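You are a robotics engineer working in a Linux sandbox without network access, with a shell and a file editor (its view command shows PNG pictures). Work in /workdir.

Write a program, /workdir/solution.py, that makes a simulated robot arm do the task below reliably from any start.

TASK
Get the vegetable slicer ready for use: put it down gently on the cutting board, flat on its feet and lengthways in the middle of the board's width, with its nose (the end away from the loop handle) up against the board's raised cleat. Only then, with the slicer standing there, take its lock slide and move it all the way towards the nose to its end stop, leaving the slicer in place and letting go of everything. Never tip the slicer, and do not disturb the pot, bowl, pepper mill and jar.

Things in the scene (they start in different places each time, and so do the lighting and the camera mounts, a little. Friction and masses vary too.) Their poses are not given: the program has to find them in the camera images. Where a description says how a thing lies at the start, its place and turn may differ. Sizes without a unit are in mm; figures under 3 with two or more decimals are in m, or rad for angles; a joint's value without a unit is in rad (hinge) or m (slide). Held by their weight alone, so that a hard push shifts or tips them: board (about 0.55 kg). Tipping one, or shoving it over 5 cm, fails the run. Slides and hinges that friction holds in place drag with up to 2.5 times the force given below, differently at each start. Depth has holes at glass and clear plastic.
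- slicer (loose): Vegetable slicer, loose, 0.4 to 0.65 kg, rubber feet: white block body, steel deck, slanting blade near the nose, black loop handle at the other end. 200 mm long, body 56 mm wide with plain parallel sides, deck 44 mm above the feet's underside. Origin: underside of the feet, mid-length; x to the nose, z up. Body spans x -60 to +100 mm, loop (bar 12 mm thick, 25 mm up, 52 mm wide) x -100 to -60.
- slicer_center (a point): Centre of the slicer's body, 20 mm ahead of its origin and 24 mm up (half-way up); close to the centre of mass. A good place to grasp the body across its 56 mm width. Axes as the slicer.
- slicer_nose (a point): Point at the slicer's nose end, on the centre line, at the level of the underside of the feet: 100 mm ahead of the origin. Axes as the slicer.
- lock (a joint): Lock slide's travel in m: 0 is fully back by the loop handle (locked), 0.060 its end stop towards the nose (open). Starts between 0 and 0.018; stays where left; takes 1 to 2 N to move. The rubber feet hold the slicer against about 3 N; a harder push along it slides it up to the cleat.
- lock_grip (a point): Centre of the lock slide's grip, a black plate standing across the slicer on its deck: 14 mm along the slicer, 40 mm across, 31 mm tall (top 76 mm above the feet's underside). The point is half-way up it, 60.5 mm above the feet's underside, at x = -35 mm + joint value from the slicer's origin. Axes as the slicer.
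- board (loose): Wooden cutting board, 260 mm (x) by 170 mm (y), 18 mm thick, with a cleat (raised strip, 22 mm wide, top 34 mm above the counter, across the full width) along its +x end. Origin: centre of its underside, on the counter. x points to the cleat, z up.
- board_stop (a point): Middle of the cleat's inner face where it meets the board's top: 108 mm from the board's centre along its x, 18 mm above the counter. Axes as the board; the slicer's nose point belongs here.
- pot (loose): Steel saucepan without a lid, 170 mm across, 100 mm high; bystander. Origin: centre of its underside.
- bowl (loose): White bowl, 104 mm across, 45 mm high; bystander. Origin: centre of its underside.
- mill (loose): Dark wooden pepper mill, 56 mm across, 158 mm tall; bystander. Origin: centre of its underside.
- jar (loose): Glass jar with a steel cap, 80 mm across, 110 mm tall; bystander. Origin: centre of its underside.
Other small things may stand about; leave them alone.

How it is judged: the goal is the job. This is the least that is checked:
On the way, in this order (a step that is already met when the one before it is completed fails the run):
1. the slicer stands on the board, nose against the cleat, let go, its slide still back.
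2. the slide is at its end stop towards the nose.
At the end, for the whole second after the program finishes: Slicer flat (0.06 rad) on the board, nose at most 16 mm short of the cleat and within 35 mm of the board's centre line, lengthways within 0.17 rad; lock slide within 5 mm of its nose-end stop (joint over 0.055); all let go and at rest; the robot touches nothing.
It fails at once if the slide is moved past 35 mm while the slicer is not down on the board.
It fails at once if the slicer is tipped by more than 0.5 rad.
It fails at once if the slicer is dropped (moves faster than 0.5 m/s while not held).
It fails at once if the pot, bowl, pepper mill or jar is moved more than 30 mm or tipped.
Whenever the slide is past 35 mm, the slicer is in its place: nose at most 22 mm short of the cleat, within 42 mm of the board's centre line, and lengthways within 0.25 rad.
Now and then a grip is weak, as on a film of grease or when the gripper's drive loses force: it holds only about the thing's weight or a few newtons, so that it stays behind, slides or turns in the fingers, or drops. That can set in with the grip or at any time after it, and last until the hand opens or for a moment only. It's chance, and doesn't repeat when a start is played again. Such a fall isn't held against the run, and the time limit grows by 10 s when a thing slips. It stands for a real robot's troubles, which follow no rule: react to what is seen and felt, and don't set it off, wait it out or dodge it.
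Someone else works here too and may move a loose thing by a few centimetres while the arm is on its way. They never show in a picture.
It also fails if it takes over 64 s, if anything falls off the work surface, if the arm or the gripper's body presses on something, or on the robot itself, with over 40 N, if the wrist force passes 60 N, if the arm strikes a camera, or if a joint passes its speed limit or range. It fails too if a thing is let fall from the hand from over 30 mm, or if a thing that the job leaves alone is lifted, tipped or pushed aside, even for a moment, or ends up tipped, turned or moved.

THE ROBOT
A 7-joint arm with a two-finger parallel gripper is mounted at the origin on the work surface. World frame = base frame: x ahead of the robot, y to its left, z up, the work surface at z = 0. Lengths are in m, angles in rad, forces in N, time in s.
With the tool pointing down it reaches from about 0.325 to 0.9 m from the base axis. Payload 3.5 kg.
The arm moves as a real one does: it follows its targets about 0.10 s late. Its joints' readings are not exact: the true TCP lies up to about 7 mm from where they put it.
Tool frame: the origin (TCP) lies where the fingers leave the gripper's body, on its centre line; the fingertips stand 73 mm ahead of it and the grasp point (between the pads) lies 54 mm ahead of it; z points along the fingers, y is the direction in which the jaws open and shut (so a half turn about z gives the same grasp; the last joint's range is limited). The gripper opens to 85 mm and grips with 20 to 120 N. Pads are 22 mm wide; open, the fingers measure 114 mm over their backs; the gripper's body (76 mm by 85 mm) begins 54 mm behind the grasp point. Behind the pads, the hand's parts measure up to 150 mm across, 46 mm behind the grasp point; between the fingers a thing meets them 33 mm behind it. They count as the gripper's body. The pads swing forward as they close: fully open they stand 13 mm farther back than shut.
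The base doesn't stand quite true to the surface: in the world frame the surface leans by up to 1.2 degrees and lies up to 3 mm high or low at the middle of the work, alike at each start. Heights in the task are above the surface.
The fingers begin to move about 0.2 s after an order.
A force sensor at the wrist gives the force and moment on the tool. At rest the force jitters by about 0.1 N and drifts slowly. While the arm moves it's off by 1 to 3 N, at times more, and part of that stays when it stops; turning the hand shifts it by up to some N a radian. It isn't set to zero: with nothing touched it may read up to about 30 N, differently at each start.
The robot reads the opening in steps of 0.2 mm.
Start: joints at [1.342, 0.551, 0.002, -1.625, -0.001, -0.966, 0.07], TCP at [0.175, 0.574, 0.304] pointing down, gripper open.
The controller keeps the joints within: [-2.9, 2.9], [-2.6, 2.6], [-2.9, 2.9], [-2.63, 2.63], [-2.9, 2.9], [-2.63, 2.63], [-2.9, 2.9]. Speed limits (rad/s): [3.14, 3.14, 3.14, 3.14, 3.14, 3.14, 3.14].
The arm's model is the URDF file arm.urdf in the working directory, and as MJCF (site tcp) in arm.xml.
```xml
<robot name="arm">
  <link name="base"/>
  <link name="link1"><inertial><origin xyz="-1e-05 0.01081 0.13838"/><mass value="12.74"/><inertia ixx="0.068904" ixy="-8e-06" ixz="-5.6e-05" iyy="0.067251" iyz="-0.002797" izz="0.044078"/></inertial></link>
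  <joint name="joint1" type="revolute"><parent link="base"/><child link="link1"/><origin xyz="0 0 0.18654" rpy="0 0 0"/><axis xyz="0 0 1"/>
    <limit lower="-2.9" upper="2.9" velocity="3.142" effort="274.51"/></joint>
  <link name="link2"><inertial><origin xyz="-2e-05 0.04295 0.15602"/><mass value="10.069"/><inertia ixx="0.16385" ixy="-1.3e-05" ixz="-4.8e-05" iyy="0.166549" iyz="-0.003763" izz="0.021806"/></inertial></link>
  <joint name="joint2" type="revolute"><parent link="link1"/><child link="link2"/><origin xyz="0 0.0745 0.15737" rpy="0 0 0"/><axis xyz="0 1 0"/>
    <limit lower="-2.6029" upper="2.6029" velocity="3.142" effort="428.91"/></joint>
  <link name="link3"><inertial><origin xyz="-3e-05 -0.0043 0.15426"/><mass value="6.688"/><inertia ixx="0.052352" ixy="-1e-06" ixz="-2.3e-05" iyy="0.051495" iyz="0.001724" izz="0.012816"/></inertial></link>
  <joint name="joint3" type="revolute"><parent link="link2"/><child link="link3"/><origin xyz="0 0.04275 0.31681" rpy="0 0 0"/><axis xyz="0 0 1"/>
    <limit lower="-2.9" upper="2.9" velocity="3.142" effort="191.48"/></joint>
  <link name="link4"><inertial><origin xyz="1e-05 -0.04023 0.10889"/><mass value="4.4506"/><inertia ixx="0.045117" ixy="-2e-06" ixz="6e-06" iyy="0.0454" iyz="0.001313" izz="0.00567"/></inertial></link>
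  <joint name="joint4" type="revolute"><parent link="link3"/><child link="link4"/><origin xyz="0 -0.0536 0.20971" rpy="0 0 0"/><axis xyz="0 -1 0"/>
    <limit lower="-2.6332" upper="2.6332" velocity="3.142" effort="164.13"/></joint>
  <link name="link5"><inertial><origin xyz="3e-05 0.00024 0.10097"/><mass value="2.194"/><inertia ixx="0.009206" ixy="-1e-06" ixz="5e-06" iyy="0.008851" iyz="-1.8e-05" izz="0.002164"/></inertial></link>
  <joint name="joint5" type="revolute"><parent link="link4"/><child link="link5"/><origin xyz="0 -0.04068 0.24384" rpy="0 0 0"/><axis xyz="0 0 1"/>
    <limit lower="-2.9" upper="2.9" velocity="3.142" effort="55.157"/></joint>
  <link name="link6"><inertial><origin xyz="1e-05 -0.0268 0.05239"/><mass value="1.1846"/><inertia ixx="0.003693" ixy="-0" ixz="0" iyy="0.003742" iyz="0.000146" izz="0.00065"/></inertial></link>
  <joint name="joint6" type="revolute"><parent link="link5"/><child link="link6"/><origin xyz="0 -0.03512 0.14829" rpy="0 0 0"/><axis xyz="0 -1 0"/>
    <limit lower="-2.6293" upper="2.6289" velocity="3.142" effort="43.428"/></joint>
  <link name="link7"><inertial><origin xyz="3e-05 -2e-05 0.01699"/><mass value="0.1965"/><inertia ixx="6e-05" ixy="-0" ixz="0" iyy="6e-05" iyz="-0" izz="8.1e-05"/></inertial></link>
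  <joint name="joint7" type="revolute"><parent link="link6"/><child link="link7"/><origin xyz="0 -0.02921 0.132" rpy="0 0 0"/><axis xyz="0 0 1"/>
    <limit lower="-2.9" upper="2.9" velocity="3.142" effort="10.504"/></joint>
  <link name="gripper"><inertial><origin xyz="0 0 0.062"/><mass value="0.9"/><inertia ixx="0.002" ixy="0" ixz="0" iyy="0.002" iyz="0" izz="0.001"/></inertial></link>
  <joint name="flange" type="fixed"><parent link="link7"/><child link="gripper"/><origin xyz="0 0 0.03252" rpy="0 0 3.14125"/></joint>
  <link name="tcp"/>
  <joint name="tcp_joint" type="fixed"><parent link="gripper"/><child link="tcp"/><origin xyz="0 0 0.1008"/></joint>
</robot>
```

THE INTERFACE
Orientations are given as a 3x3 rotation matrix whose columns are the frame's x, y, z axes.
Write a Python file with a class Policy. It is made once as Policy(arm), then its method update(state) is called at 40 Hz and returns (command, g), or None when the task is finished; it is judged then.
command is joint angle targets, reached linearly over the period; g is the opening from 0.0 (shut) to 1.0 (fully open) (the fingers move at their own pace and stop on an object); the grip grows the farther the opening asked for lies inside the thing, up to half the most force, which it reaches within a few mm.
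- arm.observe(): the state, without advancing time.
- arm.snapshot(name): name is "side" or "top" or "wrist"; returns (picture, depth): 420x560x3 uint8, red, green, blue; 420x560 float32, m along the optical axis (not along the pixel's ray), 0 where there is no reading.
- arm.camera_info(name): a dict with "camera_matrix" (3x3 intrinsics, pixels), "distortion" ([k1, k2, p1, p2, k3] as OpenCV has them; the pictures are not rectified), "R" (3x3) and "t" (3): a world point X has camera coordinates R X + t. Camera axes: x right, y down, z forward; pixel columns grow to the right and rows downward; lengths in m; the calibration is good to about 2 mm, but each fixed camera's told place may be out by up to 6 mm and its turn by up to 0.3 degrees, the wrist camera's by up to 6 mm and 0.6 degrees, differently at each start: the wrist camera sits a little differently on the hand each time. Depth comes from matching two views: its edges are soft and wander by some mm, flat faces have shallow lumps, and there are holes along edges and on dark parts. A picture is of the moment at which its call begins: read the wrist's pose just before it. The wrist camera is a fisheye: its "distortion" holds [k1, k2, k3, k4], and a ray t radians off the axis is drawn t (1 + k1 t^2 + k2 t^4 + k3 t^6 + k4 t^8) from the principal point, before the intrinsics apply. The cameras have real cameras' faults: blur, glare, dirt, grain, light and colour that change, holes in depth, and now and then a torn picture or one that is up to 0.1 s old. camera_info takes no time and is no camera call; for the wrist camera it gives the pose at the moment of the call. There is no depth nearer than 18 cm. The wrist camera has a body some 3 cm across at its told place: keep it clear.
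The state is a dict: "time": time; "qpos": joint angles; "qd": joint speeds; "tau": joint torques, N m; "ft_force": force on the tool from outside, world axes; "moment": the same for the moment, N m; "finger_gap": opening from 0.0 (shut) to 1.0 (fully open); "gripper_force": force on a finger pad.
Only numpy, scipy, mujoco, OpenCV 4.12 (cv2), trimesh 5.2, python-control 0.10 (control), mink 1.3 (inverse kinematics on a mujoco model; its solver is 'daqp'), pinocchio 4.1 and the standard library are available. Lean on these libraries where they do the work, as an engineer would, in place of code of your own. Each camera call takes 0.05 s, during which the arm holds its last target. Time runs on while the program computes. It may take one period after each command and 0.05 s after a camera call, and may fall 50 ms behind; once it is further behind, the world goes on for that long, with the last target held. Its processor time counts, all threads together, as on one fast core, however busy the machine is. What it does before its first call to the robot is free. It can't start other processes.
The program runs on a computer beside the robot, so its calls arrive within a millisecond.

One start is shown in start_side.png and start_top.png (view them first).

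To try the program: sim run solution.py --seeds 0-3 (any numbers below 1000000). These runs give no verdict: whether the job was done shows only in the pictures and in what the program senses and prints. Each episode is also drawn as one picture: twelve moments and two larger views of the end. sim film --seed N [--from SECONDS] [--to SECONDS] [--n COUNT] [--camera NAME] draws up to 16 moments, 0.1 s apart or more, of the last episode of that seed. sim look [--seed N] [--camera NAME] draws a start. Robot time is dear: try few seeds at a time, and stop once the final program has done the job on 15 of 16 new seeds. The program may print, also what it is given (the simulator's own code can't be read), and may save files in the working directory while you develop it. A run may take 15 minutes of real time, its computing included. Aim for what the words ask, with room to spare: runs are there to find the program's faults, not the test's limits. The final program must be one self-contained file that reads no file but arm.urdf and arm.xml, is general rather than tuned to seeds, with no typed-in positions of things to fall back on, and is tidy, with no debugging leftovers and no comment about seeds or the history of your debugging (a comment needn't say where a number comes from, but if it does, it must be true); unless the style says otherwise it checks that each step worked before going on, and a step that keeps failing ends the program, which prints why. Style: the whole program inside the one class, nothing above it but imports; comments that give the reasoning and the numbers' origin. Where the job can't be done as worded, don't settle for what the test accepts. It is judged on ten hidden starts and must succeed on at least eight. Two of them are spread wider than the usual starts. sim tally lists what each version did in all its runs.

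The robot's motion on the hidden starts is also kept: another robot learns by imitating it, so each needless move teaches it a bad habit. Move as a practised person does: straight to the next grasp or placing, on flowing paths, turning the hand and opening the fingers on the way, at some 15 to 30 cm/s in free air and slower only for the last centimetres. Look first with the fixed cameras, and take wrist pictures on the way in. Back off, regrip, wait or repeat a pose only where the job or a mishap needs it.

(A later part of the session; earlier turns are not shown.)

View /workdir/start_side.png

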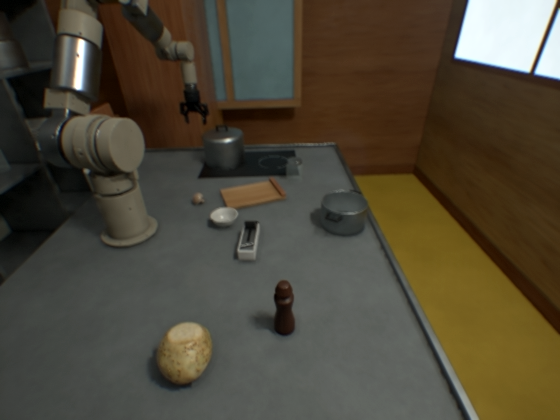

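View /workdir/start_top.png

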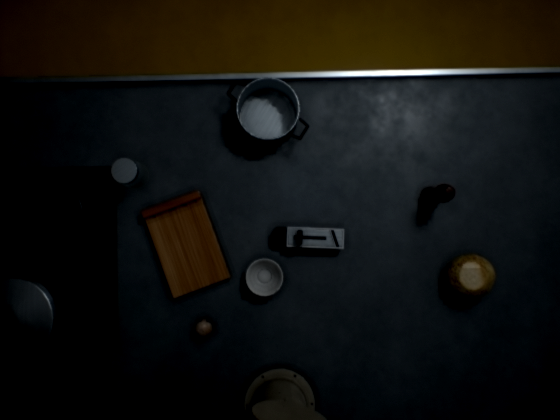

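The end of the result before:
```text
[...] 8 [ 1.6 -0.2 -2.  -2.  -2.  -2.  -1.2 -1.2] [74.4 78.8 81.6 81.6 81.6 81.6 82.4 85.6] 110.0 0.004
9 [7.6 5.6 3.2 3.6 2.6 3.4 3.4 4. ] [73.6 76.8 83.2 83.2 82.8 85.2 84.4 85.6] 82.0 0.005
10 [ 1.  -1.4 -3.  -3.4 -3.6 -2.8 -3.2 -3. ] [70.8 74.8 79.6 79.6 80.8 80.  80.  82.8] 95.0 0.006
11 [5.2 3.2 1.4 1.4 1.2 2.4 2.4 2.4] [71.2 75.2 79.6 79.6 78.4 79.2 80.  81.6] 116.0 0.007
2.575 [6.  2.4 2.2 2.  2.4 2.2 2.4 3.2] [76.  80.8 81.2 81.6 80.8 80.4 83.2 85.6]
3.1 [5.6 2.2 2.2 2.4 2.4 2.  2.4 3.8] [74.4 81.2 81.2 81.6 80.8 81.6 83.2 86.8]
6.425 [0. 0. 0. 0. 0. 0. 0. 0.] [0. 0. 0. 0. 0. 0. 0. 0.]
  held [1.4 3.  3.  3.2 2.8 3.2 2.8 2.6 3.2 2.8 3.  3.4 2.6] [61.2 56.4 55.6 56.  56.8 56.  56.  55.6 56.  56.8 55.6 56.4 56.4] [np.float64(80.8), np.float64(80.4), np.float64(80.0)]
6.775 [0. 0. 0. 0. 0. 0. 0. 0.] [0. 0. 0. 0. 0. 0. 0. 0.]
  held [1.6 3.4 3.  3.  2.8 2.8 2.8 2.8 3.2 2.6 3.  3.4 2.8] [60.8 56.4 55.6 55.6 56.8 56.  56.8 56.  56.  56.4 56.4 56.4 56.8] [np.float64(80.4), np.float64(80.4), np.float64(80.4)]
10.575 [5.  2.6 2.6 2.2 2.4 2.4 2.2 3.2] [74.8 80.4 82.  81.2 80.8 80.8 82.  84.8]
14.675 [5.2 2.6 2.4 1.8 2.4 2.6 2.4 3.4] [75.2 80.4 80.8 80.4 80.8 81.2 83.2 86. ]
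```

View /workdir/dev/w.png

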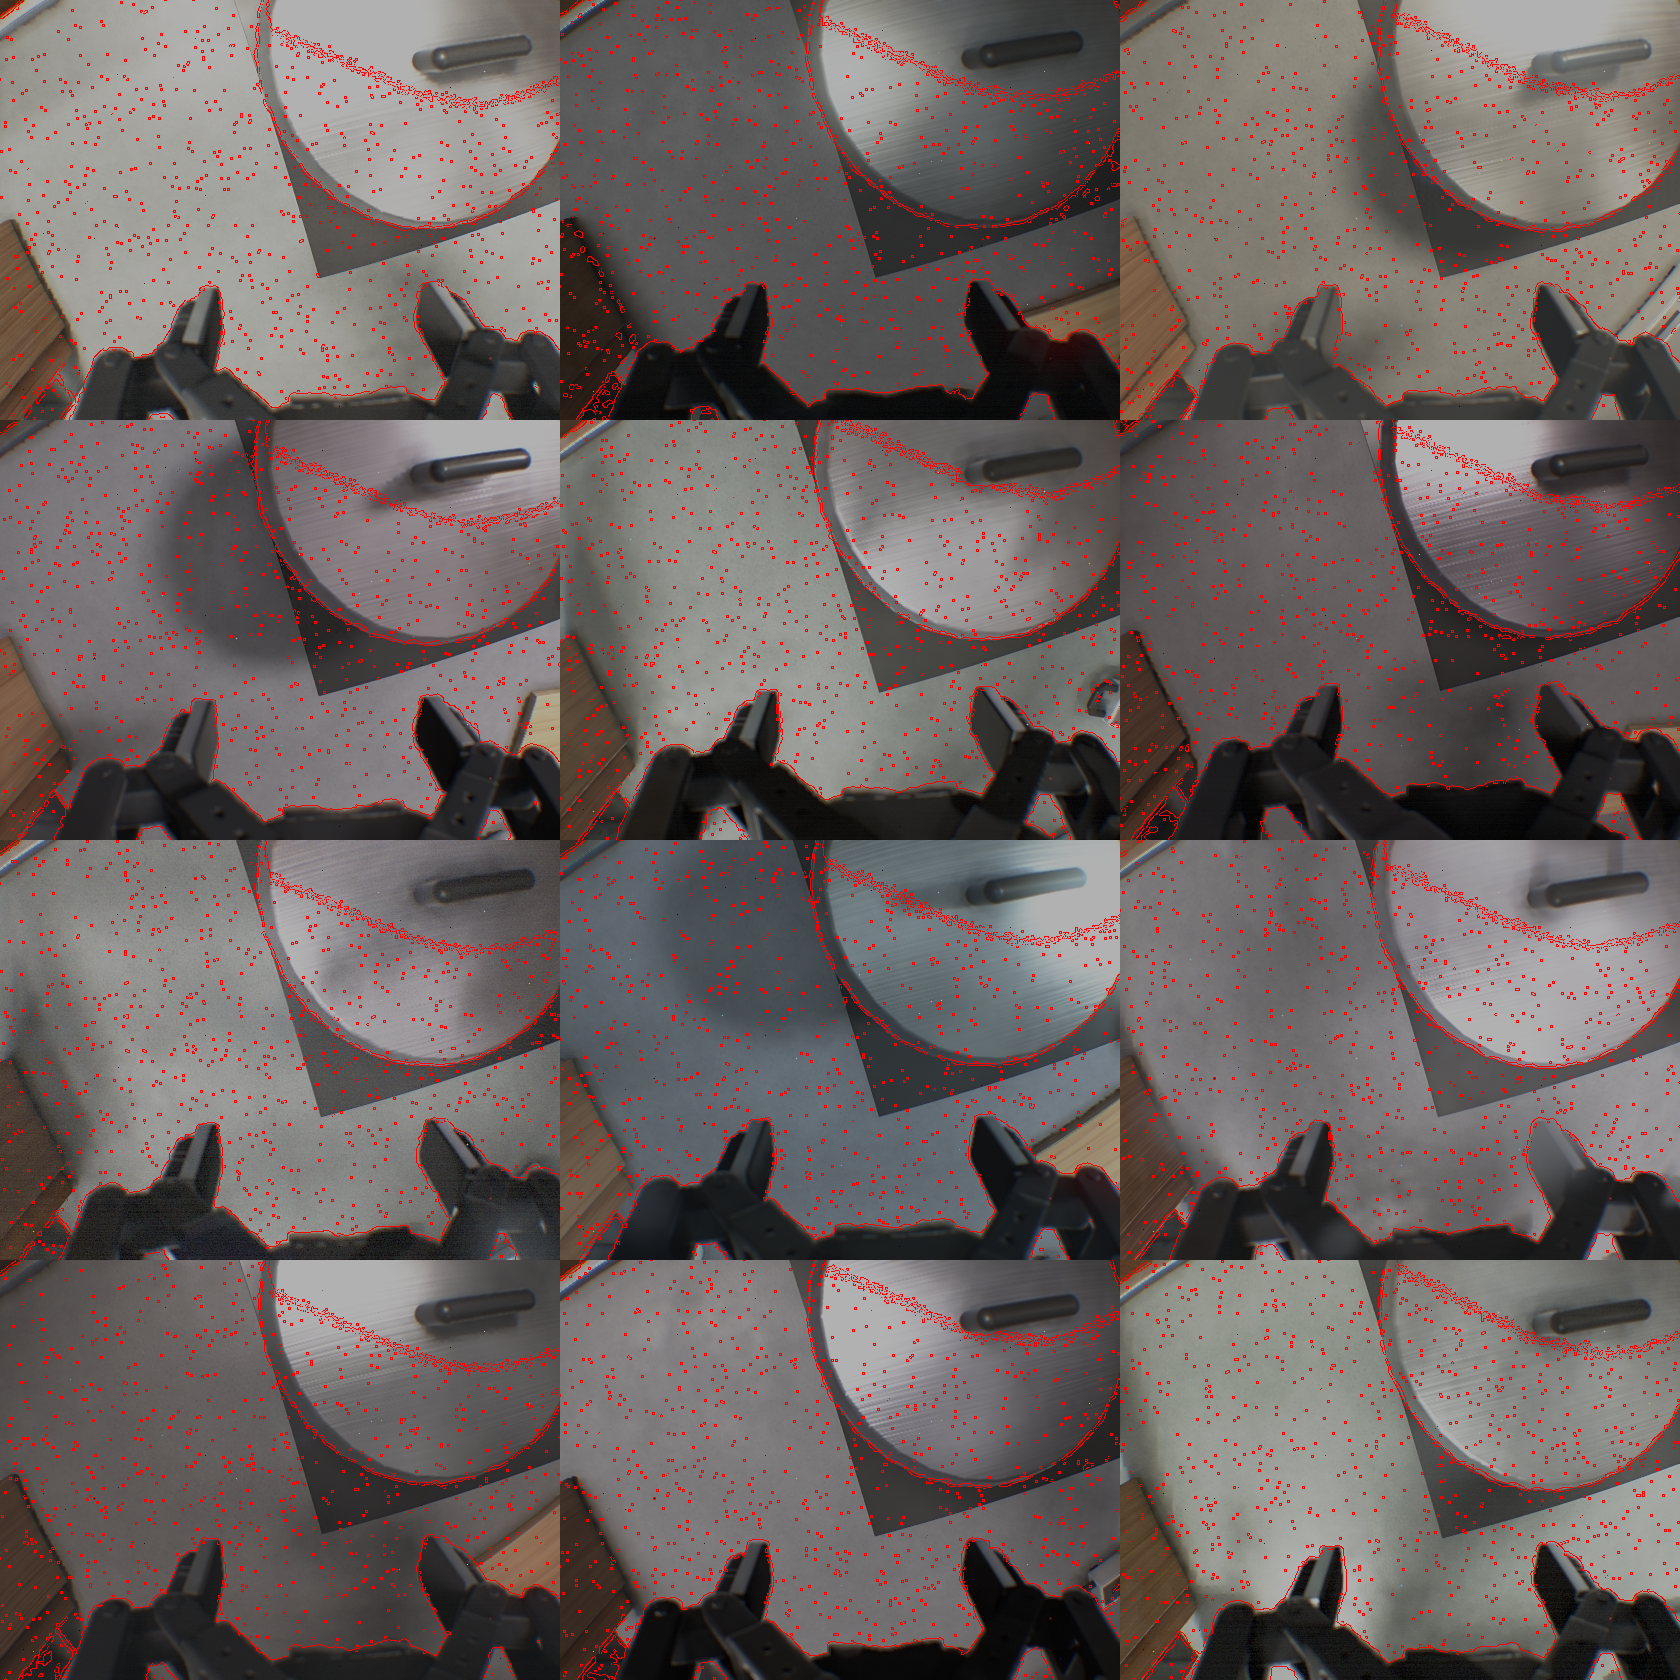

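```bash
cd /workdir; cat > solution.py <<'E'
from types import SimpleNamespace

import cv2
import mink
import mujoco
import numpy as np
from scipy.optimize import least_squares
from scipy.spatial.transform import Rotation
from scipy.stats import theilslopes


class Policy:
    """Stands the slicer against the board's cleat, then opens its lock slide.

    Seeing uses depth only, as the colour pictures range from black to washed out. The fixed cameras
    find the things; the wrist camera corrects the aim on the way in and checks each result.
    Moving is a sum of overlapping smooth strokes, so corners and corrections blend into the path.
    The job is a generator that yields once per control period. A mishap raises InterruptedError and
    is followed by a fresh look; RuntimeError ends the program with its reason.

    Positions are in the counter's frame (z = 0 on the counter). A thing's pose is (x, y, yaw); the
    hand's is (x, y, z, yaw, pitch) of its grasp point. The hand's x axis, the camera's side, always
    points to the slicer's nose, which keeps nose and cleat in view.
    """

    # From the task's description (m, s).
    PERIOD = 0.025
    LAG = 0.10
    TCP_TO_GRASP = 0.054
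    FULL_GAP = 0.085
    DECK, BODY_WIDTH, NOSE_X, CENTRE_X = 0.044, 0.056, 0.100, 0.020
    GRIP_TOP, GRIP_WIDTH, GRIP_BACK_X, LOCK_TRAVEL = 0.076, 0.040, -0.035, 0.060
    BOARD_TOP, CLEAT_X = 0.018, 0.108
    # Upward faces as (height, x from, x to, half width), the main one first. The slicer's are its
    # deck, its loop and the stretch in which the grip starts; the board's are its top and its cleat.
    SLICER = ((0.044, -0.060, 0.100, 0.028), (0.031, -0.100, -0.060, 0.026), (0.076, -0.042, -0.010, 0.020))
    BOARD = ((0.018, -0.130, 0.130, 0.085), (0.034, 0.108, 0.130, 0.085))

    # Heights of the grasp point above the slicer's feet.
    BODY_GRASP = 0.033  # the gripper's body, 54 mm higher, clears the lock grip by 11 mm
    GRIP_GRASP = 0.072  # the fingertips, 19 mm lower, clear the deck by 9 mm
    LOOK = 0.130  # the camera, 123 mm higher, has the deck 2 cm beyond its 18 cm blind range
    # Heights of the grasp point above the counter.
    TRAVEL = 0.200  # the fingertips clear the tallest bystander, the 158 mm mill
    CARRY = 0.150  # the cleat is in depth range, with 15 mm to spare for starting down

    # Speeds (m/s, rad/s): free air, vertical moves near things, feeling for a contact, turning.
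    FAST, NEAR, FEEL, TURN = 0.27, 0.16, 0.015, 1.3
    # Tries per step; with recoveries of some 7 s each, more would not fit into the 64 s allowed.
    TRIES = 5

    def __init__(self, arm):
        cv2.setNumThreads(1)  # all threads' time counts, so more of them gain nothing
        self.model = mujoco.MjModel.from_xml_path("arm.xml")
        self.data = mujoco.MjData(self.model)
        self.config = mink.Configuration(self.model)
        self.tool_task = mink.FrameTask("tcp", "site", position_cost=100.0, orientation_cost=30.0)
        # The spare joint keeps the elbow up, but lets it swing a little when joint 7 is far round:
        # that covers the headings which joint 7's range of +-2.9 rad alone would miss.
        self.posture_task = mink.PostureTask(self.model, cost=[0, 0, 0.3, 0, 0.1, 0, 0.1], gain=0.1)
        self.posture_task.set_target(np.zeros(7))
        self.limits = [mink.ConfigurationLimit(self.model, min_distance_from_limits=0.05)]

        self.arm = arm
        self.state, self.now = None, 0.0
        self.counter = np.eye(3), np.zeros(3)  # the counter's frame in the base frame
        self.goal, self.strokes, self.lead = None, [], 0.0
        self.gap_order = self.gap_goal = self.FULL_GAP
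        self.held_width = None  # set while losing the grip would be a mishap
        self.camera_shift = 0.0
        self.floors = []
        self.slicer = self.board = self.obstacles = self.in_hand = None
        self.job = self.run()

    def update(self, state):
        self.state, self.now = state, state["time"]
        try:
            next(self.job)
        except StopIteration:
            return None
        except RuntimeError as reason:
            print(f"Stopped: {reason}.")
            return None
        # The fingers open at once but close at 7 cm/s, half their own pace, so as not to knock.
        self.gap_order = max(self.gap_goal, self.gap_order - 0.07 * self.PERIOD)
        self.now = self.arm.observe()["time"]  # pictures take time
        return self.joints_for(self.target(self.now + self.PERIOD + self.lead)), self.gap_order / self.FULL_GAP

    # ------------------------------------------------------------------ the job

    def run(self):
        self.survey()
        yield from self.keep_trying("placing the slicer", self.place_slicer, self.placing_fault)
        yield from self.keep_trying("opening the lock", self.open_lock, self.lock_fault)
        gap, aside, askew = self.seating()
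        print(f"Done: nose {gap * 1e3:.0f} mm from the cleat, {aside * 1e3:.0f} mm off the centre line, "
              f"{askew:.2f} rad askew, slide at {self.slicer.lock * 1e3:.0f} mm.")

    def keep_trying(self, name, step, fault):
        """Does a step, lets go and looks at the result, until `fault` finds nothing wrong."""
        for _ in range(self.TRIES):
            try:
                yield from step()
            except InterruptedError as mishap:
                print(f"{self.now:.1f} s, {name}: {mishap}.")
                self.halt()
            yield from self.let_go_and_look()
            problem = fault()
            if not problem:
                return
            print(f"{self.now:.1f} s, {name}: {problem}.")
        raise RuntimeError(f"{name} failed {self.TRIES} times, last because {problem}")

    def survey(self):
        """First look, from the start pose, where the arm hides nothing."""
        self.sense()
        self.config.update(self.state["qpos"])
        views = [view for view in (self.picture("top"), self.picture("side")) if view]
        if not views:
            raise RuntimeError("the fixed cameras do not show the counter")
        slope_x, slope_y, height = np.mean([view.plane for view in views], axis=0)
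        for view in views:
            self.slicer = self.slicer or self.find_slicer(view)
            self.board = self.board or self.find_board(view)
        for _ in range(3):  # a picture may be torn
            if not (self.slicer and self.board):
                self.slicer = self.slicer or self.find_with_fixed_cameras(self.find_slicer)
                self.board = self.board or self.find_with_fixed_cameras(self.find_board)
        if not (self.slicer and self.board):
            raise RuntimeError(f"the {'board' if self.slicer else 'slicer'} is not to be seen")

        # Whatever else stands on the counter. Points above travel height are the arm itself.
        points = self.probe(views[0], self.grid(0.4, 0.65, 0.008) + [0.55, 0], 0.0)
        points = points[(points[:, 2] > 0.012) & (points[:, 2] < self.TRAVEL)]
        x, y = self.to_local(self.slicer.pose, points[:, :2]).T
        self.obstacles = points[(np.abs(x) > self.NOSE_X + 0.015) | (np.abs(y) > self.BODY_WIDTH / 2 + 0.015)]

        self.counter = Rotation.from_rotvec([slope_y, -slope_x, 0]).as_matrix(), np.array([0, 0, height])
        self.calibrate_wrist_camera()
        self.goal = self.hand_pose()

    def place_slicer(self):
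        if self.slicer.lock > 0.030:  # lifting it with the slide past 35 mm is forbidden
            raise RuntimeError("the slicer is out of place with its slide too far open to lift it")
        yield from self.pick_up()
        yield from self.carry()
        yield from self.set_down()

    def pick_up(self):
        def grasp_x():  # the centre, or farther forward if the lock grip would meet the knuckles
            return max(self.CENTRE_X, self.GRIP_BACK_X + self.slicer.lock + 0.035)

        def aim():
            return np.r_[self.to_world(self.slicer.pose, [grasp_x(), 0]), self.slicer.pose[2], self.slicer.pitch]

        def base():
            return self.floor() + self.slicer.base - grasp_x() * self.slicer.pitch

        def look(view):
            found = self.find_slicer(view, self.slicer)
            self.slicer = found or self.slicer
            return found

        self.gap_goal = self.FULL_GAP
        bow, height = self.route(aim(), hanging=0.019, lowest=min(self.goal[2], self.TRAVEL))
        across = self.go_over(aim(), bow, z=height)
        down = self.go(self.NEAR, z=base() + self.LOOK, delay=max(across.end - 0.5 - self.now, 0))
        yield from self.home_in("slicer", look, aim, across, down)
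        self.in_hand = SimpleNamespace(nose=self.NOSE_X - grasp_x(), feet=self.BODY_GRASP, pitch=0.0)
        down = self.go(0.13, z=base() + self.BODY_GRASP, ramp=0.3)
        yield from self.grasp(down, self.BODY_WIDTH)

    def carry(self):
        def aim():  # 6 mm short of the cleat, which is three times what the wrist camera misjudges
            xy = self.to_world(self.board.pose, [self.CLEAT_X - self.in_hand.nose - 0.006, 0])
            return np.r_[xy, self.board.pose[2], -self.in_hand.pitch]

        def look(view):
            self.in_hand = self.find_in_hand(view) or self.in_hand
            found = self.find_board(view, self.board)
            self.board = found or self.board
            return found

        bow, height = self.route(aim(), hanging=self.BODY_GRASP, lowest=self.floor() + self.CARRY)
        up = self.go(0.22, z=height)
        # Starting across 0.5 s before the lift ends rounds the corner by about 3 cm.
        across = self.go_over(aim(), bow, delay=up.end - 0.5 - self.now)
        down = self.go(self.NEAR, z=self.floor() + self.CARRY - 0.015, ramp=0.25, delay=across.end - 0.25 - self.now)
        yield from self.home_in("board", look, aim, across, down)

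    def set_down(self):
        """Lowers the slicer to just above the board, feels forward for the cleat, then down."""
        standing = self.floor() + self.BOARD_TOP + self.in_hand.feet
        force = self.load()[0]

        def landed():  # most of the slicer's 4 to 6.4 N of weight has left the hand
            return self.load()[0][2] - force[2] > 3.5

        # The last 15 mm are a stroke of their own, a slower one, in case the slicer has slipped lower.
        down = self.go(self.NEAR, z=standing + 0.016, ramp=0.3)
        low = self.go(0.04, z=standing + 0.004, ramp=0.3, delay=down.end - 0.3 - self.now)
        yield from self.until(down.end - 0.3)
        force = self.load()[0]
        if not (yield from self.until(low.end - 0.1, landed)):
            # The bare board gives way at about 1.5 N, within the force reading's error, but 0.19 m
            # below the sensor that is 0.28 N m, well clear of the moment reading's 0.05 N m.
            ahead = self.go(self.FEEL, xy=self.ahead(0.010), ramp=0.1)
            yield from self.until(self.now + 0.2)
            force, moment = self.load()
            yield from self.until(ahead.end + self.LAG, lambda: self.load()[1][1] - moment[1] > 0.15)
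            self.halt()
            down = self.go(self.FEEL, z=standing - 0.012, ramp=0.1)
            if not (yield from self.until(down.end + self.LAG, landed)):
                print(f"{self.now:.1f} s: the landing was not felt.")
        self.halt()

    def open_lock(self):
        """Takes the grip across its width, as the hand is already turned, and pushes it to its stop."""
        if self.slicer.lock < 0.030 and self.placing_fault():
            yield from self.keep_trying("placing the slicer again", self.place_slicer, self.placing_fault)
        pose, travel = self.slicer.pose, self.LOCK_TRAVEL - self.slicer.lock
        height = self.floor() + self.slicer.base + self.GRIP_GRASP
        self.gap_goal = self.GRIP_WIDTH + 0.030
        over = self.go(self.NEAR, xy=self.to_world(pose, [self.GRIP_BACK_X + self.slicer.lock, 0]),
                       yaw=self.goal[3] + self.wrap(pose[2] - self.goal[3]), pitch=0.0, ramp=0.25)
        down = self.go(self.NEAR, z=height, ramp=0.3, delay=max(over.end - 0.5 - self.now, 0))
        free = yield from self.grasp(down, self.GRIP_WIDTH)

        # The slide may drag with 5 N, more than the feet or the board hold by weight alone (some 3 N),
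        # so the hand leans on it with 12 N. The arm is about 10 N/mm stiff and lags 0.1 s: a gain
        # of 0.3 mm/s per N settles without swinging, and 4 mm keeps the fingertips off the deck.
        def lean():
            sink = 0.0003 * (12.0 - (self.load()[0][2] - free[2])) * self.PERIOD
            self.goal[2] = np.clip(self.goal[2] - sink, height - 0.004, height + 0.004)

        def at_stop():  # 0.25 N m is 1.6 N more than the slide's drag
            lean()
            return self.load()[1][1] - drag > 0.25

        brisk = max(travel - 0.006, 0.0)
        push = self.go(0.08, xy=self.ahead(brisk), ramp=0.25)
        last = self.go(self.FEEL, xy=self.ahead(travel + 0.005 - brisk), ramp=0.25, delay=push.end - 0.25 - self.now)
        moments = []
        while self.now < push.end:
            lean()
            moments.append(self.load()[1][1])
            yield from self.until(self.now + self.PERIOD)
        drag = np.median(moments[-8:])
        yield from self.until(last.end + self.LAG, at_stop)
        self.halt(ease=False)

    def grasp(self, down, width):
        """Ends the stroke `down` with the fingers closed on `width`; returns the free hand's force."""
        force = self.load()[0]

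        def blocked():  # moving alone shifts the reading by 3 N or so
            return self.load()[0][2] - force[2] > 10.0

        # Ordered 0.35 s ahead, the fingers start to move when the pads are beside the thing.
        if not (yield from self.until(down.end - 0.35, blocked)):
            self.gap_goal = width - 0.012  # far enough inside for the full grip
            yield from self.until(down.end + self.LAG, lambda: blocked() or self.gap() < width + 0.004)
        if blocked() and self.gap() > width + 0.004 and self.state["gripper_force"] < 1.0:
            raise InterruptedError("the fingers came down on something")
        firm = yield from self.until(self.now + 0.9, lambda: self.state["gripper_force"] > 40.0)
        if abs(self.gap() - width) > 0.006:
            raise InterruptedError(f"the fingers closed to {self.gap() * 1e3:.0f} mm")
        if not firm:
            raise InterruptedError("the grip is weak")
        self.held_width = width
        return force

    def let_go_and_look(self):
        """Opens the fingers, rises until the wrist camera has depth, and finds both things anew."""
        self.held_width = None
        gap = self.gap()
        self.gap_goal = min(max(gap + 0.016, 0.072), self.FULL_GAP)
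        yield from self.until(self.now + 0.6, lambda: self.gap() > min(gap + 0.002, self.gap_goal - 0.002))
        for height in (self.BOARD_TOP + self.LOOK, self.BOARD_TOP + self.LOOK, self.TRAVEL + 0.05):
            up = self.go(0.22, z=max(self.floor() + height, self.goal[2]), ramp=0.3)
            yield from self.until(up.end - 0.05)
            view = yield from self.glance()
            if view:
                self.board = self.find_board(view, self.board) or self.board
                under = SimpleNamespace(pose=np.r_[self.ahead(-self.CENTRE_X), self.goal[3]], base=self.BOARD_TOP)
                found = self.find_slicer(view, under) or self.find_slicer(view)
                if found:
                    self.slicer = found
                    return
            self.gap_goal = self.FULL_GAP
        self.slicer = self.find_with_fixed_cameras(self.find_slicer)
        if not self.slicer:
            raise RuntimeError("the slicer is not to be seen standing on its feet")

    def home_in(self, name, look, aim, across, down):
        """Corrects the aim from wrist pictures: one as the hand arrives, one as it starts down.

        A picture may be stale and a thing may have been moved, so the descent goes on only once a
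        picture bears out the aim. Until then the stroke `down` leaves the hand at looking height.
        """
        yield from self.until(across.end - 0.35)
        ready = max(across.end + 0.05, down.end - 0.25)
        for count in range(8):
            view = yield from self.glance()
            if view and look(view):
                fix = self.go_over(aim(), ramp=0.2)
                if count and np.linalg.norm(fix.delta[:2]) < 0.006 and np.abs(fix.delta[3:]).max() < 0.06:
                    return
                ready = max(ready, fix.end - 0.05)
            elif count >= 2:
                self.relocate(name)
                ready = self.go_over(aim()).end
            yield from self.until(ready)
        raise RuntimeError(f"the wrist camera gives no steady fix on the {name}")

    def relocate(self, name):
        if name == "slicer":
            self.slicer = self.find_with_fixed_cameras(self.find_slicer) or self.slicer
        else:
            self.board = self.find_with_fixed_cameras(self.find_board) or self.board

    def seating(self):
        """The nose's distance from the cleat and from the centre line, and the angle to the board."""
        x, y = self.to_local(self.board.pose, self.to_world(self.slicer.pose, [self.NOSE_X, 0]))
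        return max(self.CLEAT_X - x, 0.0), abs(y), abs(self.wrap(self.slicer.pose[2] - self.board.pose[2]))

    def placing_fault(self):
        """What is wrong with the slicer's place, by limits under half of those the task allows."""
        gap, aside, askew = self.seating()
        if abs(self.slicer.base - self.BOARD_TOP) > 0.006 or self.slicer.tilt > 0.05:
            return "the slicer is not flat on the board"
        if gap > 0.006 or aside > 0.015 or askew > 0.08:
            return f"the slicer is {gap * 1e3:.0f} mm short, {aside * 1e3:.0f} mm aside and {askew:.2f} rad askew"
        return None

    def lock_fault(self):
        if self.slicer.lock < self.LOCK_TRAVEL - 0.003:  # it is measured to about 2 mm
            return f"the slide is only at {self.slicer.lock * 1e3:.0f} mm"
        return None

    # ------------------------------------------------------------------ feeling

    def sense(self):
        self.state = self.arm.observe()
        self.now = self.state["time"]

    def gap(self):
        return self.state["finger_gap"] * self.FULL_GAP

    def load(self):
        """Wrist force and moment in the hand's axes (x to the nose, z up). Only changes mean anything."""
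        axes = self.counter[0] @ self.hand_frame()[0]
        return self.state["ft_force"] @ axes, self.state["moment"] @ axes

    def until(self, time, event=None):
        """Lets the motion run until `time`, or returns True at `event`. Watches the grip meanwhile."""
        while True:
            if self.held_width and self.gap() < self.held_width - 0.008:
                raise InterruptedError("it slipped out of the fingers")
            if event and event():
                return True
            if self.now > time - 1e-6:
                return False
            yield

    # ------------------------------------------------------------------ moving

    def hand_frame(self):
        """Axes (x to the camera's side, z up) and grasp point of the hand, from the joint readings."""
        self.data.qpos[:] = self.state["qpos"]
        mujoco.mj_kinematics(self.model, self.data)
        lean, origin = self.counter
        axes = lean.T @ self.data.site_xmat[0].reshape(3, 3) * [1, -1, -1]
        return axes, lean.T @ (self.data.site_xpos[0] - origin) - axes[:, 2] * self.TCP_TO_GRASP

    def hand_pose(self):
        axes, point = self.hand_frame()
        return np.r_[point, Rotation.from_matrix(axes).as_euler("ZYX")[:2]]

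    def joints_for(self, pose):
        lean, origin = self.counter
        tool = lean @ Rotation.from_euler("ZY", pose[3:]).as_matrix() * [1, -1, -1]
        tcp = lean @ pose[:3] + origin - tool[:, 2] * self.TCP_TO_GRASP
        self.tool_task.set_target(mink.SE3.from_rotation_and_translation(mink.SO3.from_matrix(tool), tcp))
        for _ in range(2):  # from the last period's solution, two steps converge
            speeds = mink.solve_ik(self.config, [self.tool_task, self.posture_task], self.PERIOD, "daqp",
                                   damping=1e-3, limits=self.limits)
            self.config.integrate_inplace(speeds, self.PERIOD)
        return self.config.q

    def go(self, speed, xy=None, z=None, yaw=None, pitch=None, ramp=0.4, delay=0.0, bow=(0.0, 0.0)):
        """Adds a stroke that changes the named parts of the goal: ramp up, cruise, ramp down."""
        goal = self.goal.copy()
        for part, value in ((slice(0, 2), xy), (2, z), (3, yaw), (4, pitch)):
            if value is not None:
                goal[part] = value
        delta = goal - self.goal
        span = max(np.linalg.norm(delta[:3]) / speed, np.abs(delta[3:]).max() / self.TURN, ramp)
        start = self.now + delay
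        stroke = SimpleNamespace(delta=delta, bow=np.r_[bow, 0, 0, 0], start=start, span=span, ramp=ramp,
                                 end=start + span + ramp)
        self.strokes = [s for s in self.strokes if s.end > self.now - self.LAG] + [stroke]
        self.goal = goal
        return stroke

    def go_over(self, aim, bow=(0.0, 0.0), **options):
        """A stroke to above `aim`, which is (x, y, yaw, pitch)."""
        return self.go(self.FAST, xy=aim[:2], yaw=self.heading(aim), pitch=aim[3], bow=bow, **options)

    def heading(self, aim):
        """The aim's yaw, wound so that joint 7 can reach it; no extra turn for a small correction."""
        outward = np.arctan2(aim[1], aim[0])
        nearest = self.goal[3] + self.wrap(aim[2] - self.goal[3])
        return nearest if abs(nearest - outward) < np.pi + 0.15 else outward + self.wrap(aim[2] - outward)

    def ahead(self, distance):
        return self.to_world(self.goal[[0, 1, 3]], [distance, 0])

    def target(self, time):
        """The hand's pose at `time`: the goal less what each stroke has still to cover."""
        def covered(t, ramp):  # integral of a speed that rises from 0 to 1 as sin^2
            t = max(t, 0.0)
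            return t - ramp / 2 if t > ramp else t / 2 - ramp / (2 * np.pi) * np.sin(np.pi * t / ramp)

        pose = self.goal.copy()
        for s in self.strokes:
            done = (covered(time - s.start, s.ramp) - covered(time - s.start - s.span, s.ramp)) / s.span
            pose += s.delta * (done - 1) + s.bow * 4 * done * (1 - done)
        return pose

    def halt(self, ease=True):
        """Drops all strokes. With `ease`, the target falls back halfway to where the lagging arm is."""
        self.goal = self.target(self.now - (self.LAG / 2 if ease else 0.0))
        self.strokes = []

    def route(self, aim, hanging, lowest):
        """Sideways bow and height for a move to `aim` with something `hanging` below the grasp point.

        Straight and low is best; the path bends only to stay within reach or to pass beside
        something tall, and otherwise rises to clear it by 3 cm.
        """
        start, end = self.goal[[0, 1, 3]], np.r_[aim[:2], self.heading(aim)]
        sideways = self.turn(np.pi / 2) @ (end - start)[:2] / max(np.linalg.norm((end - start)[:2]), 0.2)
        share = np.linspace(0, 1, 13)[:, None]
        options = []
        for size in (0.0, 0.03, -0.03, 0.06, -0.06, 0.1, -0.1):
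            path = start + (end - start) * share + np.r_[size * sideways, 0] * 4 * share * (1 - share)
            height = lowest
            tall = self.obstacles[self.obstacles[:, 2] + hanging + 0.03 > lowest]
            for pose in path:
                # Hand, camera and held slicer fit in 0.24 m by 0.15 m; 1 cm is added all round.
                under = np.all(np.abs(self.to_local(pose, tall[:, :2])) < [0.13, 0.085], axis=1)
                height = max(height, tall[under, 2].max(initial=0.0) + hanging + 0.03)
            cramped = max(0.35 - np.linalg.norm(path[1:-1, :2], axis=1).min(), 0.0)  # reach starts at 0.325 m
            options.append((height + 0.4 * abs(size) + 5 * cramped, size, height))
        _, size, height = min(options)
        return size * sideways, height

    # ------------------------------------------------------------------ seeing

    def glance(self):
        """A wrist picture on the move. Aiming a period ahead first evens out the 0.05 s hold."""
        self.lead = self.PERIOD
        yield
        self.lead = 0.0
        view = self.picture("wrist")
        if view:
            self.floors.append(view.plane @ np.r_[view.hand[1][:2], 1])
        return view

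    def floor(self):
        """The counter's height under the hand, as the arm's own readings have it.

        A stale picture taken while rising or sinking is off by up to 15 mm, so the latest reading
        counts only within 2 mm of the median of the last five.
        """
        if not self.floors:
            return 0.0
        usual = np.median(self.floors[-5:])
        return np.clip(self.floors[-1], usual - 0.002, usual + 0.002)

    def picture(self, name):
        """A depth picture with its camera and the counter's plane in it, or None without a counter."""
        self.sense()
        info, hand = self.arm.camera_info(name), self.hand_frame()
        depth = self.arm.snapshot(name)[1]
        self.sense()
        lean, origin = self.counter
        view = SimpleNamespace(depth=depth, hand=hand, K=info["camera_matrix"], distortion=info["distortion"],
                               R=info["R"] @ lean, wrist=name == "wrist", plane=np.zeros(3))
        view.eye = -view.R.T @ (info["R"] @ origin + info["t"])
        if view.wrist:
            view.eye -= self.camera_shift * hand[0][:, 1]
            view.centre, view.span = hand[1][:2], (0.2, 0.2)
        else:
            view.centre, view.span = np.array([0.55, 0.0]), (0.3, 0.55)  # the arm's reach on the counter

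        # Heights are taken from the counter as this very picture shows it, which cancels most of the
        # camera's error. The counter is the lowest large surface; the band narrows to its 2 mm lumps.
        points = self.probe(view, self.grid(*view.span, view.span[0] / 18) + view.centre, 0.0)
        points = points[np.abs(points[:, 2]) < 0.04]
        if len(points) < 100:
            return None
        view.plane = self.fit_plane(points, np.percentile(points[:, 2], 20), (0.009, 0.006, 0.004, 0.004))
        return view

    def project(self, view, points):
        """For each point, the depth read at its pixel (NaN for none) and its own depth."""
        local = (points - view.eye) @ view.R.T
        own = np.maximum(local[:, 2], 1e-3)
        rays = local[:, :2] / own[:, None]
        if view.wrist:
            pixels = cv2.fisheye.distortPoints(rays[None], view.K, view.distortion)[0]
        else:  # the fixed cameras report no distortion
            pixels = rays * np.diag(view.K)[:2] + view.K[:2, 2]
        u, v = np.rint(pixels).astype(int).T
        rows, columns = view.depth.shape
        read = view.depth[v.clip(0, rows - 1), u.clip(0, columns - 1)]
        return np.where((read > 0) & (u >= 0) & (u < columns) & (v >= 0) & (v < rows), read, np.nan), own

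    def probe(self, view, xy, height):
        """What the camera sees along its rays through `xy` at `height`, as (x, y, height)."""
        through = np.c_[xy, xy @ view.plane[:2] + view.plane[2] + height]
        read, own = self.project(view, through)
        points = view.eye + (through - view.eye) * (read / own)[:, None]
        points[:, 2] -= points[:, :2] @ view.plane[:2] + view.plane[2]
        return points

    def level(self, view, xy, height):
        """+1 where a face lies at `height`, -1 where the camera sees past it, 0 where it cannot tell.

        Unlike a point cloud, this outline does not depend on the side it is seen from.
        The 9 mm band is half the smallest step in the scene, the board's edge.
        """
        error = self.probe(view, xy, height)[:, 2] - height
        return (np.abs(error) < 0.009).astype(np.float32) - (error <= -0.009)

    def search(self, view, faces, base, near):
        """Template match on a 5 mm grid: all over the view, or within 6 cm and 0.3 rad of `near`."""
        step = 0.005
        if near:
            centre, span, yaws = near.pose[:2], (0.06, 0.06), near.pose[2] + 0.15 * np.arange(-2, 3)
        else:
            centre, span, yaws = view.centre, view.span, np.radians(np.arange(0, 360, 10))
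        half = round((np.hypot(*faces[0][2:]) + 0.015) / step)
        nx, ny = (round(s / step) + half for s in span)
        xy = self.grid(nx * step, ny * step, step) + centre
        maps = np.stack([self.level(view, xy, base + face[0]) for face in faces], axis=-1)
        maps[:, 1:] = maps[:, 1:] > 0  # the small faces only tell front from back
        maps = maps.reshape(2 * nx + 1, 2 * ny + 1, -1)
        cells = self.grid(half * step, half * step, step)
        best = -np.inf, None
        for yaw in yaws:
            inside = np.stack([self.inside(cells @ self.turn(yaw), face) for face in faces], axis=-1)
            template = (inside > 0).astype(np.float32)
            template[:, 0] -= 0.7 * ((inside[:, 0] < 0) & (inside[:, 0] > -0.015))  # free all round
            scores = cv2.matchTemplate(maps, template.reshape(2 * half + 1, 2 * half + 1, -1), cv2.TM_CCORR)
            _, score, _, (j, i) = cv2.minMaxLoc(scores)
            if score > best[0]:
                best = score, np.r_[centre + step * np.array([i + half - nx, j + half - ny]), yaw]
        return best[1]

    def refine(self, view, faces, pose, support):
        """Fits the faces' outlines, standing on the plane `support`; None if the main one is not there."""
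        def sample(face, margin):
            local = self.grid((face[2] - face[1]) / 2 + margin, face[3] + margin, 0.0025) + [np.mean(face[1:3]), 0]
            inside, xy = self.inside(local, face), self.to_world(pose, local)
            return xy, inside, self.level(view, xy, xy @ support[:2] + support[2] + face[0])

        def misfit(change):  # x, y, yaw / 10, and by how much the soft edges swell the outline
            moved = pose + change[:3] * [1, 1, 10]
            errors = [np.tanh((self.inside(self.to_local(moved, xy), face) + change[3]) / 0.003) - seen
                      for face, xy, seen in edges]
            return np.concatenate(errors + [change * [100, 100, 100, 1000]])  # what is unseen stays put

        for _ in range(2):
            edges = []
            for face in faces:
                xy, inside, seen = sample(face, 0.010)
                keep = (inside < 0.010) & (seen != 0)
                edges.append((face, xy[keep], seen[keep]))
            change = least_squares(misfit, np.zeros(4), method="lm", xtol=1e-2, ftol=1e-3, max_nfev=30).x
            pose = pose + change[:3] * [1, 1, 10]

        # Enough of each face must show, next to none be seen through, and little stick out round it.
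        for face in faces:
            _, inside, seen = sample(face, 0.015)
            if np.mean(seen[inside > 0.004] > 0) < 0.1 or np.mean(seen[inside > 0.004] < 0) > 0.12:
                return None
            if np.mean(seen[inside < -0.005] > 0) > 0.35:
                return None
        return pose

    def find_board(self, view, near=None):
        pose = self.refine(view, self.BOARD, self.search(view, self.BOARD, 0.0, near), np.zeros(3))
        return None if pose is None else SimpleNamespace(pose=pose)

    def find_slicer(self, view, near=None):
        """The slicer's pose, the height and slope it stands at, and its slide's travel; or None."""
        # After a fall it may stand on the counter, on the board, or with one end on board or cleat.
        for base in [near.base] if near else [0.0, self.BOARD_TOP, 0.009, 0.027]:
            pose = self.search(view, self.SLICER, base, near)
            middle = self.to_world(pose, self.grid(0.06, 0.016, 0.004) + [self.CENTRE_X, 0])
            deck = self.probe(view, middle, base + self.DECK) - [0, 0, self.DECK]
            deck = deck[np.abs(deck[:, 2] - base) < 0.02]
            if len(deck) < 0.4 * len(middle):
                continue
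            support = self.fit_plane(deck, np.median(deck[:, 2]), (0.010, 0.006, 0.004))
            if not view.wrist:  # from afar the deck is too few pixels for a slope
                support = np.array([0, 0, np.median(deck[:, 2])])
            pose = self.refine(view, self.SLICER[:1], pose, support)
            if pose is not None:
                slope = support[:2] @ self.turn(pose[2])
                return SimpleNamespace(pose=pose, base=support @ np.r_[pose[:2], 1], pitch=-slope[0],
                                       tilt=np.linalg.norm(slope), lock=self.find_lock(view, pose, support))
        return None

    def find_lock(self, view, pose, support):
        """The slide's travel, from the back edge of its 14 mm grip: seen from the nose's side, that
        edge is a clean outline even if the black grip itself gives no depth."""
        local = self.grid(0.060, 0.014, 0.001)
        xy = self.to_world(pose, local)
        clear = self.level(view, xy, xy @ support[:2] + support[2] + self.GRIP_TOP) < 0
        along, clear = np.unique(local[:, 0]), clear.reshape(121, -1).mean(axis=1)
        match = np.correlate(clear - 0.5, np.r_[np.ones(7), -np.ones(14)], "valid")
        return along[np.argmax(match) + 14] - 0.0005 - self.GRIP_BACK_X

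    def find_with_fixed_cameras(self, find):
        for name in ("top", "side"):
            view = self.picture(name)
            found = view and find(view)
            if found:
                return found
        return None

    def outline(self, view, start, direction):
        """Distance from `start` (hand axes) to the outline of what is too near the wrist camera for depth."""
        axes, point = view.hand
        steps = np.arange(0, 0.1, 0.0004)
        blind = np.isnan(self.project(view, (start + np.outer(steps, direction)) @ axes.T + point)[0])
        blind = np.convolve(blind, np.ones(5), "same") > 2.5  # ignores specks
        return steps[np.argmax(blind != blind[2])]

    def calibrate_wrist_camera(self):
        """The open pads stand evenly about the hand's centre line; where the camera sees their
        middle is its sideways error, the one that would make the fingers shove things."""
        view = self.picture("wrist")
        if view:
            # The pads' inner edges farthest from the camera, along their last centimetre.
            starts = [np.array([-0.011, 0, z]) for z in np.linspace(-0.003, 0.007, 6)]
            left, right = np.median([[self.outline(view, s, [0, side, 0]) for side in (1, -1)] for s in starts], axis=0)
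            if abs(left + right - self.FULL_GAP) < 0.010:
                self.camera_shift = (left - right) / 2
            self.floors.append(view.plane @ np.r_[view.hand[1][:2], 1])

    def find_in_hand(self, view):
        """How the slicer lies in the fingers, from its outline: the narrower its 56 mm deck looks,
        the lower it hangs. None if the outline is not a slicer's."""
        axes, point = view.hand
        eye, deck = (view.eye - point) @ axes, self.DECK - self.BODY_GRASP
        nose = 0.02 + np.median([self.outline(view, [0.02, y, deck], [1, 0, 0]) for y in (-0.012, 0, 0.012)])
        if nose < 0.055:
            return None
        seen = np.array([[x, 0, deck] for x in np.linspace(0.025, nose - 0.008, 10)])  # ahead of the pads
        widths = np.array([self.outline(view, s, [0, 1, 0]) + self.outline(view, s, [0, -1, 0]) for s in seen])
        if np.abs(np.median(widths) - self.BODY_WIDTH) > 0.016 or widths.min() < 0.03:
            return None
        true = eye + (seen - eye) * (self.BODY_WIDTH / widths)[:, None]
        slope, height = theilslopes(true[:, 2], true[:, 0], method="joint")[:2]
        # Slope and height are good to about 0.04 rad and 2 mm, so only clear changes count as a slip.
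        if abs(slope) < 0.1:
            slope, height = 0.0, np.median(true[:, 2])
            height = deck if abs(height - deck) < 0.005 else height
        ray = np.array([nose, deck]) - eye[::2]
        tip = eye[::2] + ray * (height + slope * eye[0] - eye[2]) / (ray[1] - slope * ray[0])
        forward, up = tip @ self.turn(np.arctan(slope))
        return SimpleNamespace(nose=forward, feet=self.DECK - up, pitch=-np.arctan(slope))

    # ------------------------------------------------------------------ geometry

    @staticmethod
    def fit_plane(points, height, bands):
        """(dz/dx, dz/dy, z at the origin) of the points near `height`, within ever narrower bands."""
        plane, rows = np.array([0, 0, height]), np.c_[points[:, :2], np.ones(len(points))]
        for band in bands:
            near = np.abs(rows @ plane - points[:, 2]) < band
            if near.sum() >= 10:
                plane = np.linalg.lstsq(rows[near], points[near, 2], rcond=None)[0]
        return plane

    @staticmethod
    def inside(xy, face):
        """How far each point lies inside a face's rectangle; negative outside."""
        _, back, front, half_width = face
        return np.minimum(np.minimum(xy[:, 0] - back, front - xy[:, 0]), half_width - np.abs(xy[:, 1]))

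    @staticmethod
    def grid(half_x, half_y, step):
        nx, ny = round(half_x / step), round(half_y / step)
        return np.mgrid[-nx:nx + 1, -ny:ny + 1].reshape(2, -1).T * step

    @staticmethod
    def turn(angle):
        return np.array([[np.cos(angle), -np.sin(angle)], [np.sin(angle), np.cos(angle)]])

    @staticmethod
    def wrap(angle):
        return (angle + np.pi) % (2 * np.pi) - np.pi

    def to_world(self, pose, xy):
        return np.asarray(xy) @ self.turn(pose[2]).T + pose[:2]

    def to_local(self, pose, xy):
        return (np.asarray(xy) - pose[:2]) @ self.turn(pose[2])
E
cat > dev/wrap.txt <<'E'


import pickle, time, os, traceback
np.set_printoptions(precision=4, suppress=True, linewidth=200)
_Base = Policy
class _Arm:
    def __init__(s, arm, pics): s.a=arm; s.pics=pics
    def observe(s): return s.a.observe()
    def camera_info(s,n):
        s.ci=s.a.camera_info(n); return s.ci
    def snapshot(s,n):
        st=s.a.observe(); r=s.a.snapshot(n); s.pics.append((n,st,s.ci,r[0],r[1])); return r
def _f(r):
    return None if r is None else ' '.join(f'{k}={np.round(v,4)}' for k,v in vars(r).items())
class Policy(_Base):
    def __init__(s, arm):
        s.log=[]; s.pics=[]; s.marks=[]; s.txt=[]
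        super().__init__(_Arm(arm,s.pics))
    def mark(s,*a):
        s.marks.append((s.now,a[0])); s.txt.append(f"{s.now:5.2f} "+' '.join(map(str,a)))
    def find_slicer(s,v,near=None):
        r=super().find_slicer(v,near); s.mark('S',_f(r),'fl',np.round(s.floors[-1:],4),'' if near else 'wide'); return r
    def find_board(s,v,near=None):
        r=super().find_board(v,near); s.mark('B',_f(r),'fl',np.round(s.floors[-1:],4)); return r
    def find_in_hand(s,v):
        r=super().find_in_hand(v); s.mark('H',_f(r)); return r
    def route(s,*a,**k):
        r=super().route(*a,**k); s.mark('route',r[0],round(r[1],3),'shift',round(s.camera_shift,4)); return r
    def halt(s,*a,**k):
        g=s.goal.copy(); super().halt(*a,**k); s.mark('halt','left',np.round(1e3*np.r_[s.to_local(s.goal[[0,1,3]],g[:2]),g[2]-s.goal[2]],1))
    def placing_fault(s):
        s.mark('seat',np.array(s.seating())); return super().placing_fault()
    def update(s, st):
        try: r=super().update(st)
        except Exception:
            print(traceback.format_exc()); r=None
        if r is not None:
            h=s.hand_pose(); tg=s.target(st['time']+.025); h[3]=tg[3]+s.wrap(h[3]-tg[3])
            s.log.append(dict(st,cmd=np.array(r[0]),g=r[1],tg=tg,here=h))
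        if r is None or st['time']>60:
            pickle.dump(dict(log=s.log,pics=s.pics,marks=s.marks,txt=s.txt,surface=s.counter),open(f'/workdir/data/run_{time.time_ns()}.pkl','wb'))
            return None
        return r
E
cat > dev/run.sh <<'E'
#!/bin/bash
cd /workdir; cat solution.py dev/wrap.txt $EXTRA > dev/dbg.py
for i in "$@"; do sim run dev/dbg.py --seeds $i-$i | grep -v '^1 run\|printed:'; mv data/run_*.pkl data/r$i.pkl; [ -z "$Q" ] && python3 -c "
import pickle;print('\n'.join(pickle.load(open('data/r$i.pkl','rb'))['txt']))"; done
E
cat > dev/t3.py <<'E'
import sys,pickle,time,numpy as np
sys.path.insert(0,'.')
from solution import Policy
np.set_printoptions(precision=3,suppress=True,linewidth=200)
class A:
    def __init__(s,d): s.d=d
    def observe(s): return s.d['st']
    def camera_info(s,n): return s.d[n][0]
    def snapshot(s,n): return s.d[n][1:]
for i in range(12):
    p=Policy(A(pickle.load(open(f'data/s{i}.pkl','rb'))));t=time.time();p.survey();t=time.time()-t
    v=p.picture('side');s=p.find_slicer(v);b=p.find_board(v)
    print(i,round(t,2),p.slicer.pose,round(p.slicer.lock,3),p.board.pose,round(p.camera_shift,4),np.array(p.floors),s and s.pose,b and b.pose)
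# IK over all headings
for xy in [(.42,.3),(.55,-.35),(.36,0),(.7,.3)]:
  for e in (np.pi+.15,-np.pi-.15):
    p.config.update(p.state['qpos']);g=p.hand_pose();t=np.r_[xy,.033,np.arctan2(xy[1],xy[0])+e,0];Q=[]
    for f in np.r_[np.linspace(0,1,150),np.ones(20)]: Q.append(p.joints_for(g+(t-g)*f))
    st=p.state;p.state=dict(qpos=Q[-1]);h=p.hand_pose()-t;h[3]=p.wrap(h[3]);p.state=st
    print(xy,Q[-1],h,np.abs(np.diff(Q,axis=0)).max(0)*40)
E
OMP_NUM_THREADS=1 python3 dev/t3.py
```

```text
0 0.48 [0.515 0.094 0.461] 0.016 [ 0.571 -0.222  0.179] -0.0022 [0.003] [0.512 0.082 0.503] [ 0.569 -0.228  0.176]
1 0.53 [ 0.529 -0.293  1.365] -0.003 [ 0.416  0.25  -0.066] 0.0034 [-0.001] [ 0.533 -0.313  1.356] [ 0.423  0.226 -0.069]
2 0.82 [0.434 0.274 0.682] 0.013 [ 0.556 -0.168  5.927] -0.0009 [-0.005] [0.438 0.268 0.685] [ 0.556 -0.168  5.927]
3 0.62 [ 0.437 -0.18   5.132] -0.001 [0.545 0.234 6.016] -0.0009 [0.006] [ 0.44  -0.183  5.145] [0.55  0.236 6.012]
4 0.35 [0.515 0.31  5.748] 0.012 [ 0.535 -0.246  6.015] -0.0015 [-0.] [0.514 0.295 5.729] [ 0.537 -0.252  6.014]
5 0.36 [ 0.492 -0.28   4.687] 0.022 [0.498 0.182 5.917] -0.0028 [-0.002] [ 0.491 -0.294  4.702] [0.494 0.172 5.918]
6 0.38 [0.488 0.167 2.197] 0.003 [ 0.567 -0.187  6.147] -0.0029 [0.005] [0.494 0.16  2.247] [ 0.568 -0.19   6.157]
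7 0.41 [ 0.529 -0.243  2.716] 0.008 [0.469 0.275 0.249] 0.0007 [0.002] [ 0.523 -0.247  2.667] [0.464 0.27  0.269]
8 0.4 [0.47  0.14  5.753] 0.007 [ 0.559 -0.165  6.17 ] 0.0018 [0.006] [0.469 0.132 5.745] [ 0.558 -0.169  6.172]
9 0.52 [ 0.529 -0.145  0.355] 0.01 [0.483 0.303 0.337] -0.0033 [-0.001] [ 0.521 -0.152  0.333] [0.473 0.295 0.355]
10 0.53 [0.509 0.273 0.272] 0.019 [ 0.481 -0.315  0.27 ] 0.003 [-0.002] [0.512 0.267 0.306] [ 0.485 -0.311  0.276]
11 0.54 [0.488 0.144 2.782] 0.016 [ 0.545 -0.245  5.977] -0.0024 [-0.003] [0.495 0.137 2.849] [ 0.554 -0.252  5.988]
(0.42, 0.3) [ 0.433  0.716  0.336 -2.173 -0.691 -0.348 -2.562] [-0. -0. -0. -0.  0.] [0.303 0.117 0.13  0.22  0.411 0.203 0.823]
(0.42, 0.3) [ 0.908  0.899 -0.34  -1.833  0.573 -0.5    2.85 ] [-0. -0. -0.  0.  0.] [0.169 0.379 0.609 0.283 0.998 0.27  0.864]
(0.55, -0.35) [-0.743  0.846  0.358 -1.749 -0.453 -0.625 -2.85 ] [-0.  0. -0. -0.  0.] [0.849 0.326 0.789 0.677 0.868 0.455 0.906]
(0.55, -0.35) [-0.246  1.116 -0.536 -1.389  0.687 -0.823  2.85 ] [-0. -0. -0.  0.  0.] [0.644 1.183 1.842 1.223 2.061 1.209 1.223]
(0.36, 0) [ 0.185  0.761 -0.199 -2.485 -0.951  0.174 -2.306] [ 0.  0.  0. -0. -0.] [0.568 0.332 0.82  0.452 1.594 0.5   1.31 ]
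(0.36, 0) [ 0.244  0.792 -0.273 -2.208  0.918 -0.249  2.441] [-0. -0. -0.  0.  0.] [0.526 0.171 0.144 0.412 0.466 0.301 1.011]
(0.7, 0.3) [ 0.174  0.972  0.508 -1.426 -0.548 -0.879 -2.85 ] [-0.  0. -0. -0.  0.] [0.851 0.207 1.218 0.33  1.225 0.387 0.886]
(0.7, 0.3) [ 0.72   1.385 -0.881 -0.951  0.979 -1.151  2.85 ] [-0. -0. -0.  0.  0.] [0.364 1.454 2.916 0.913 3.069 1.396 0.945]
```

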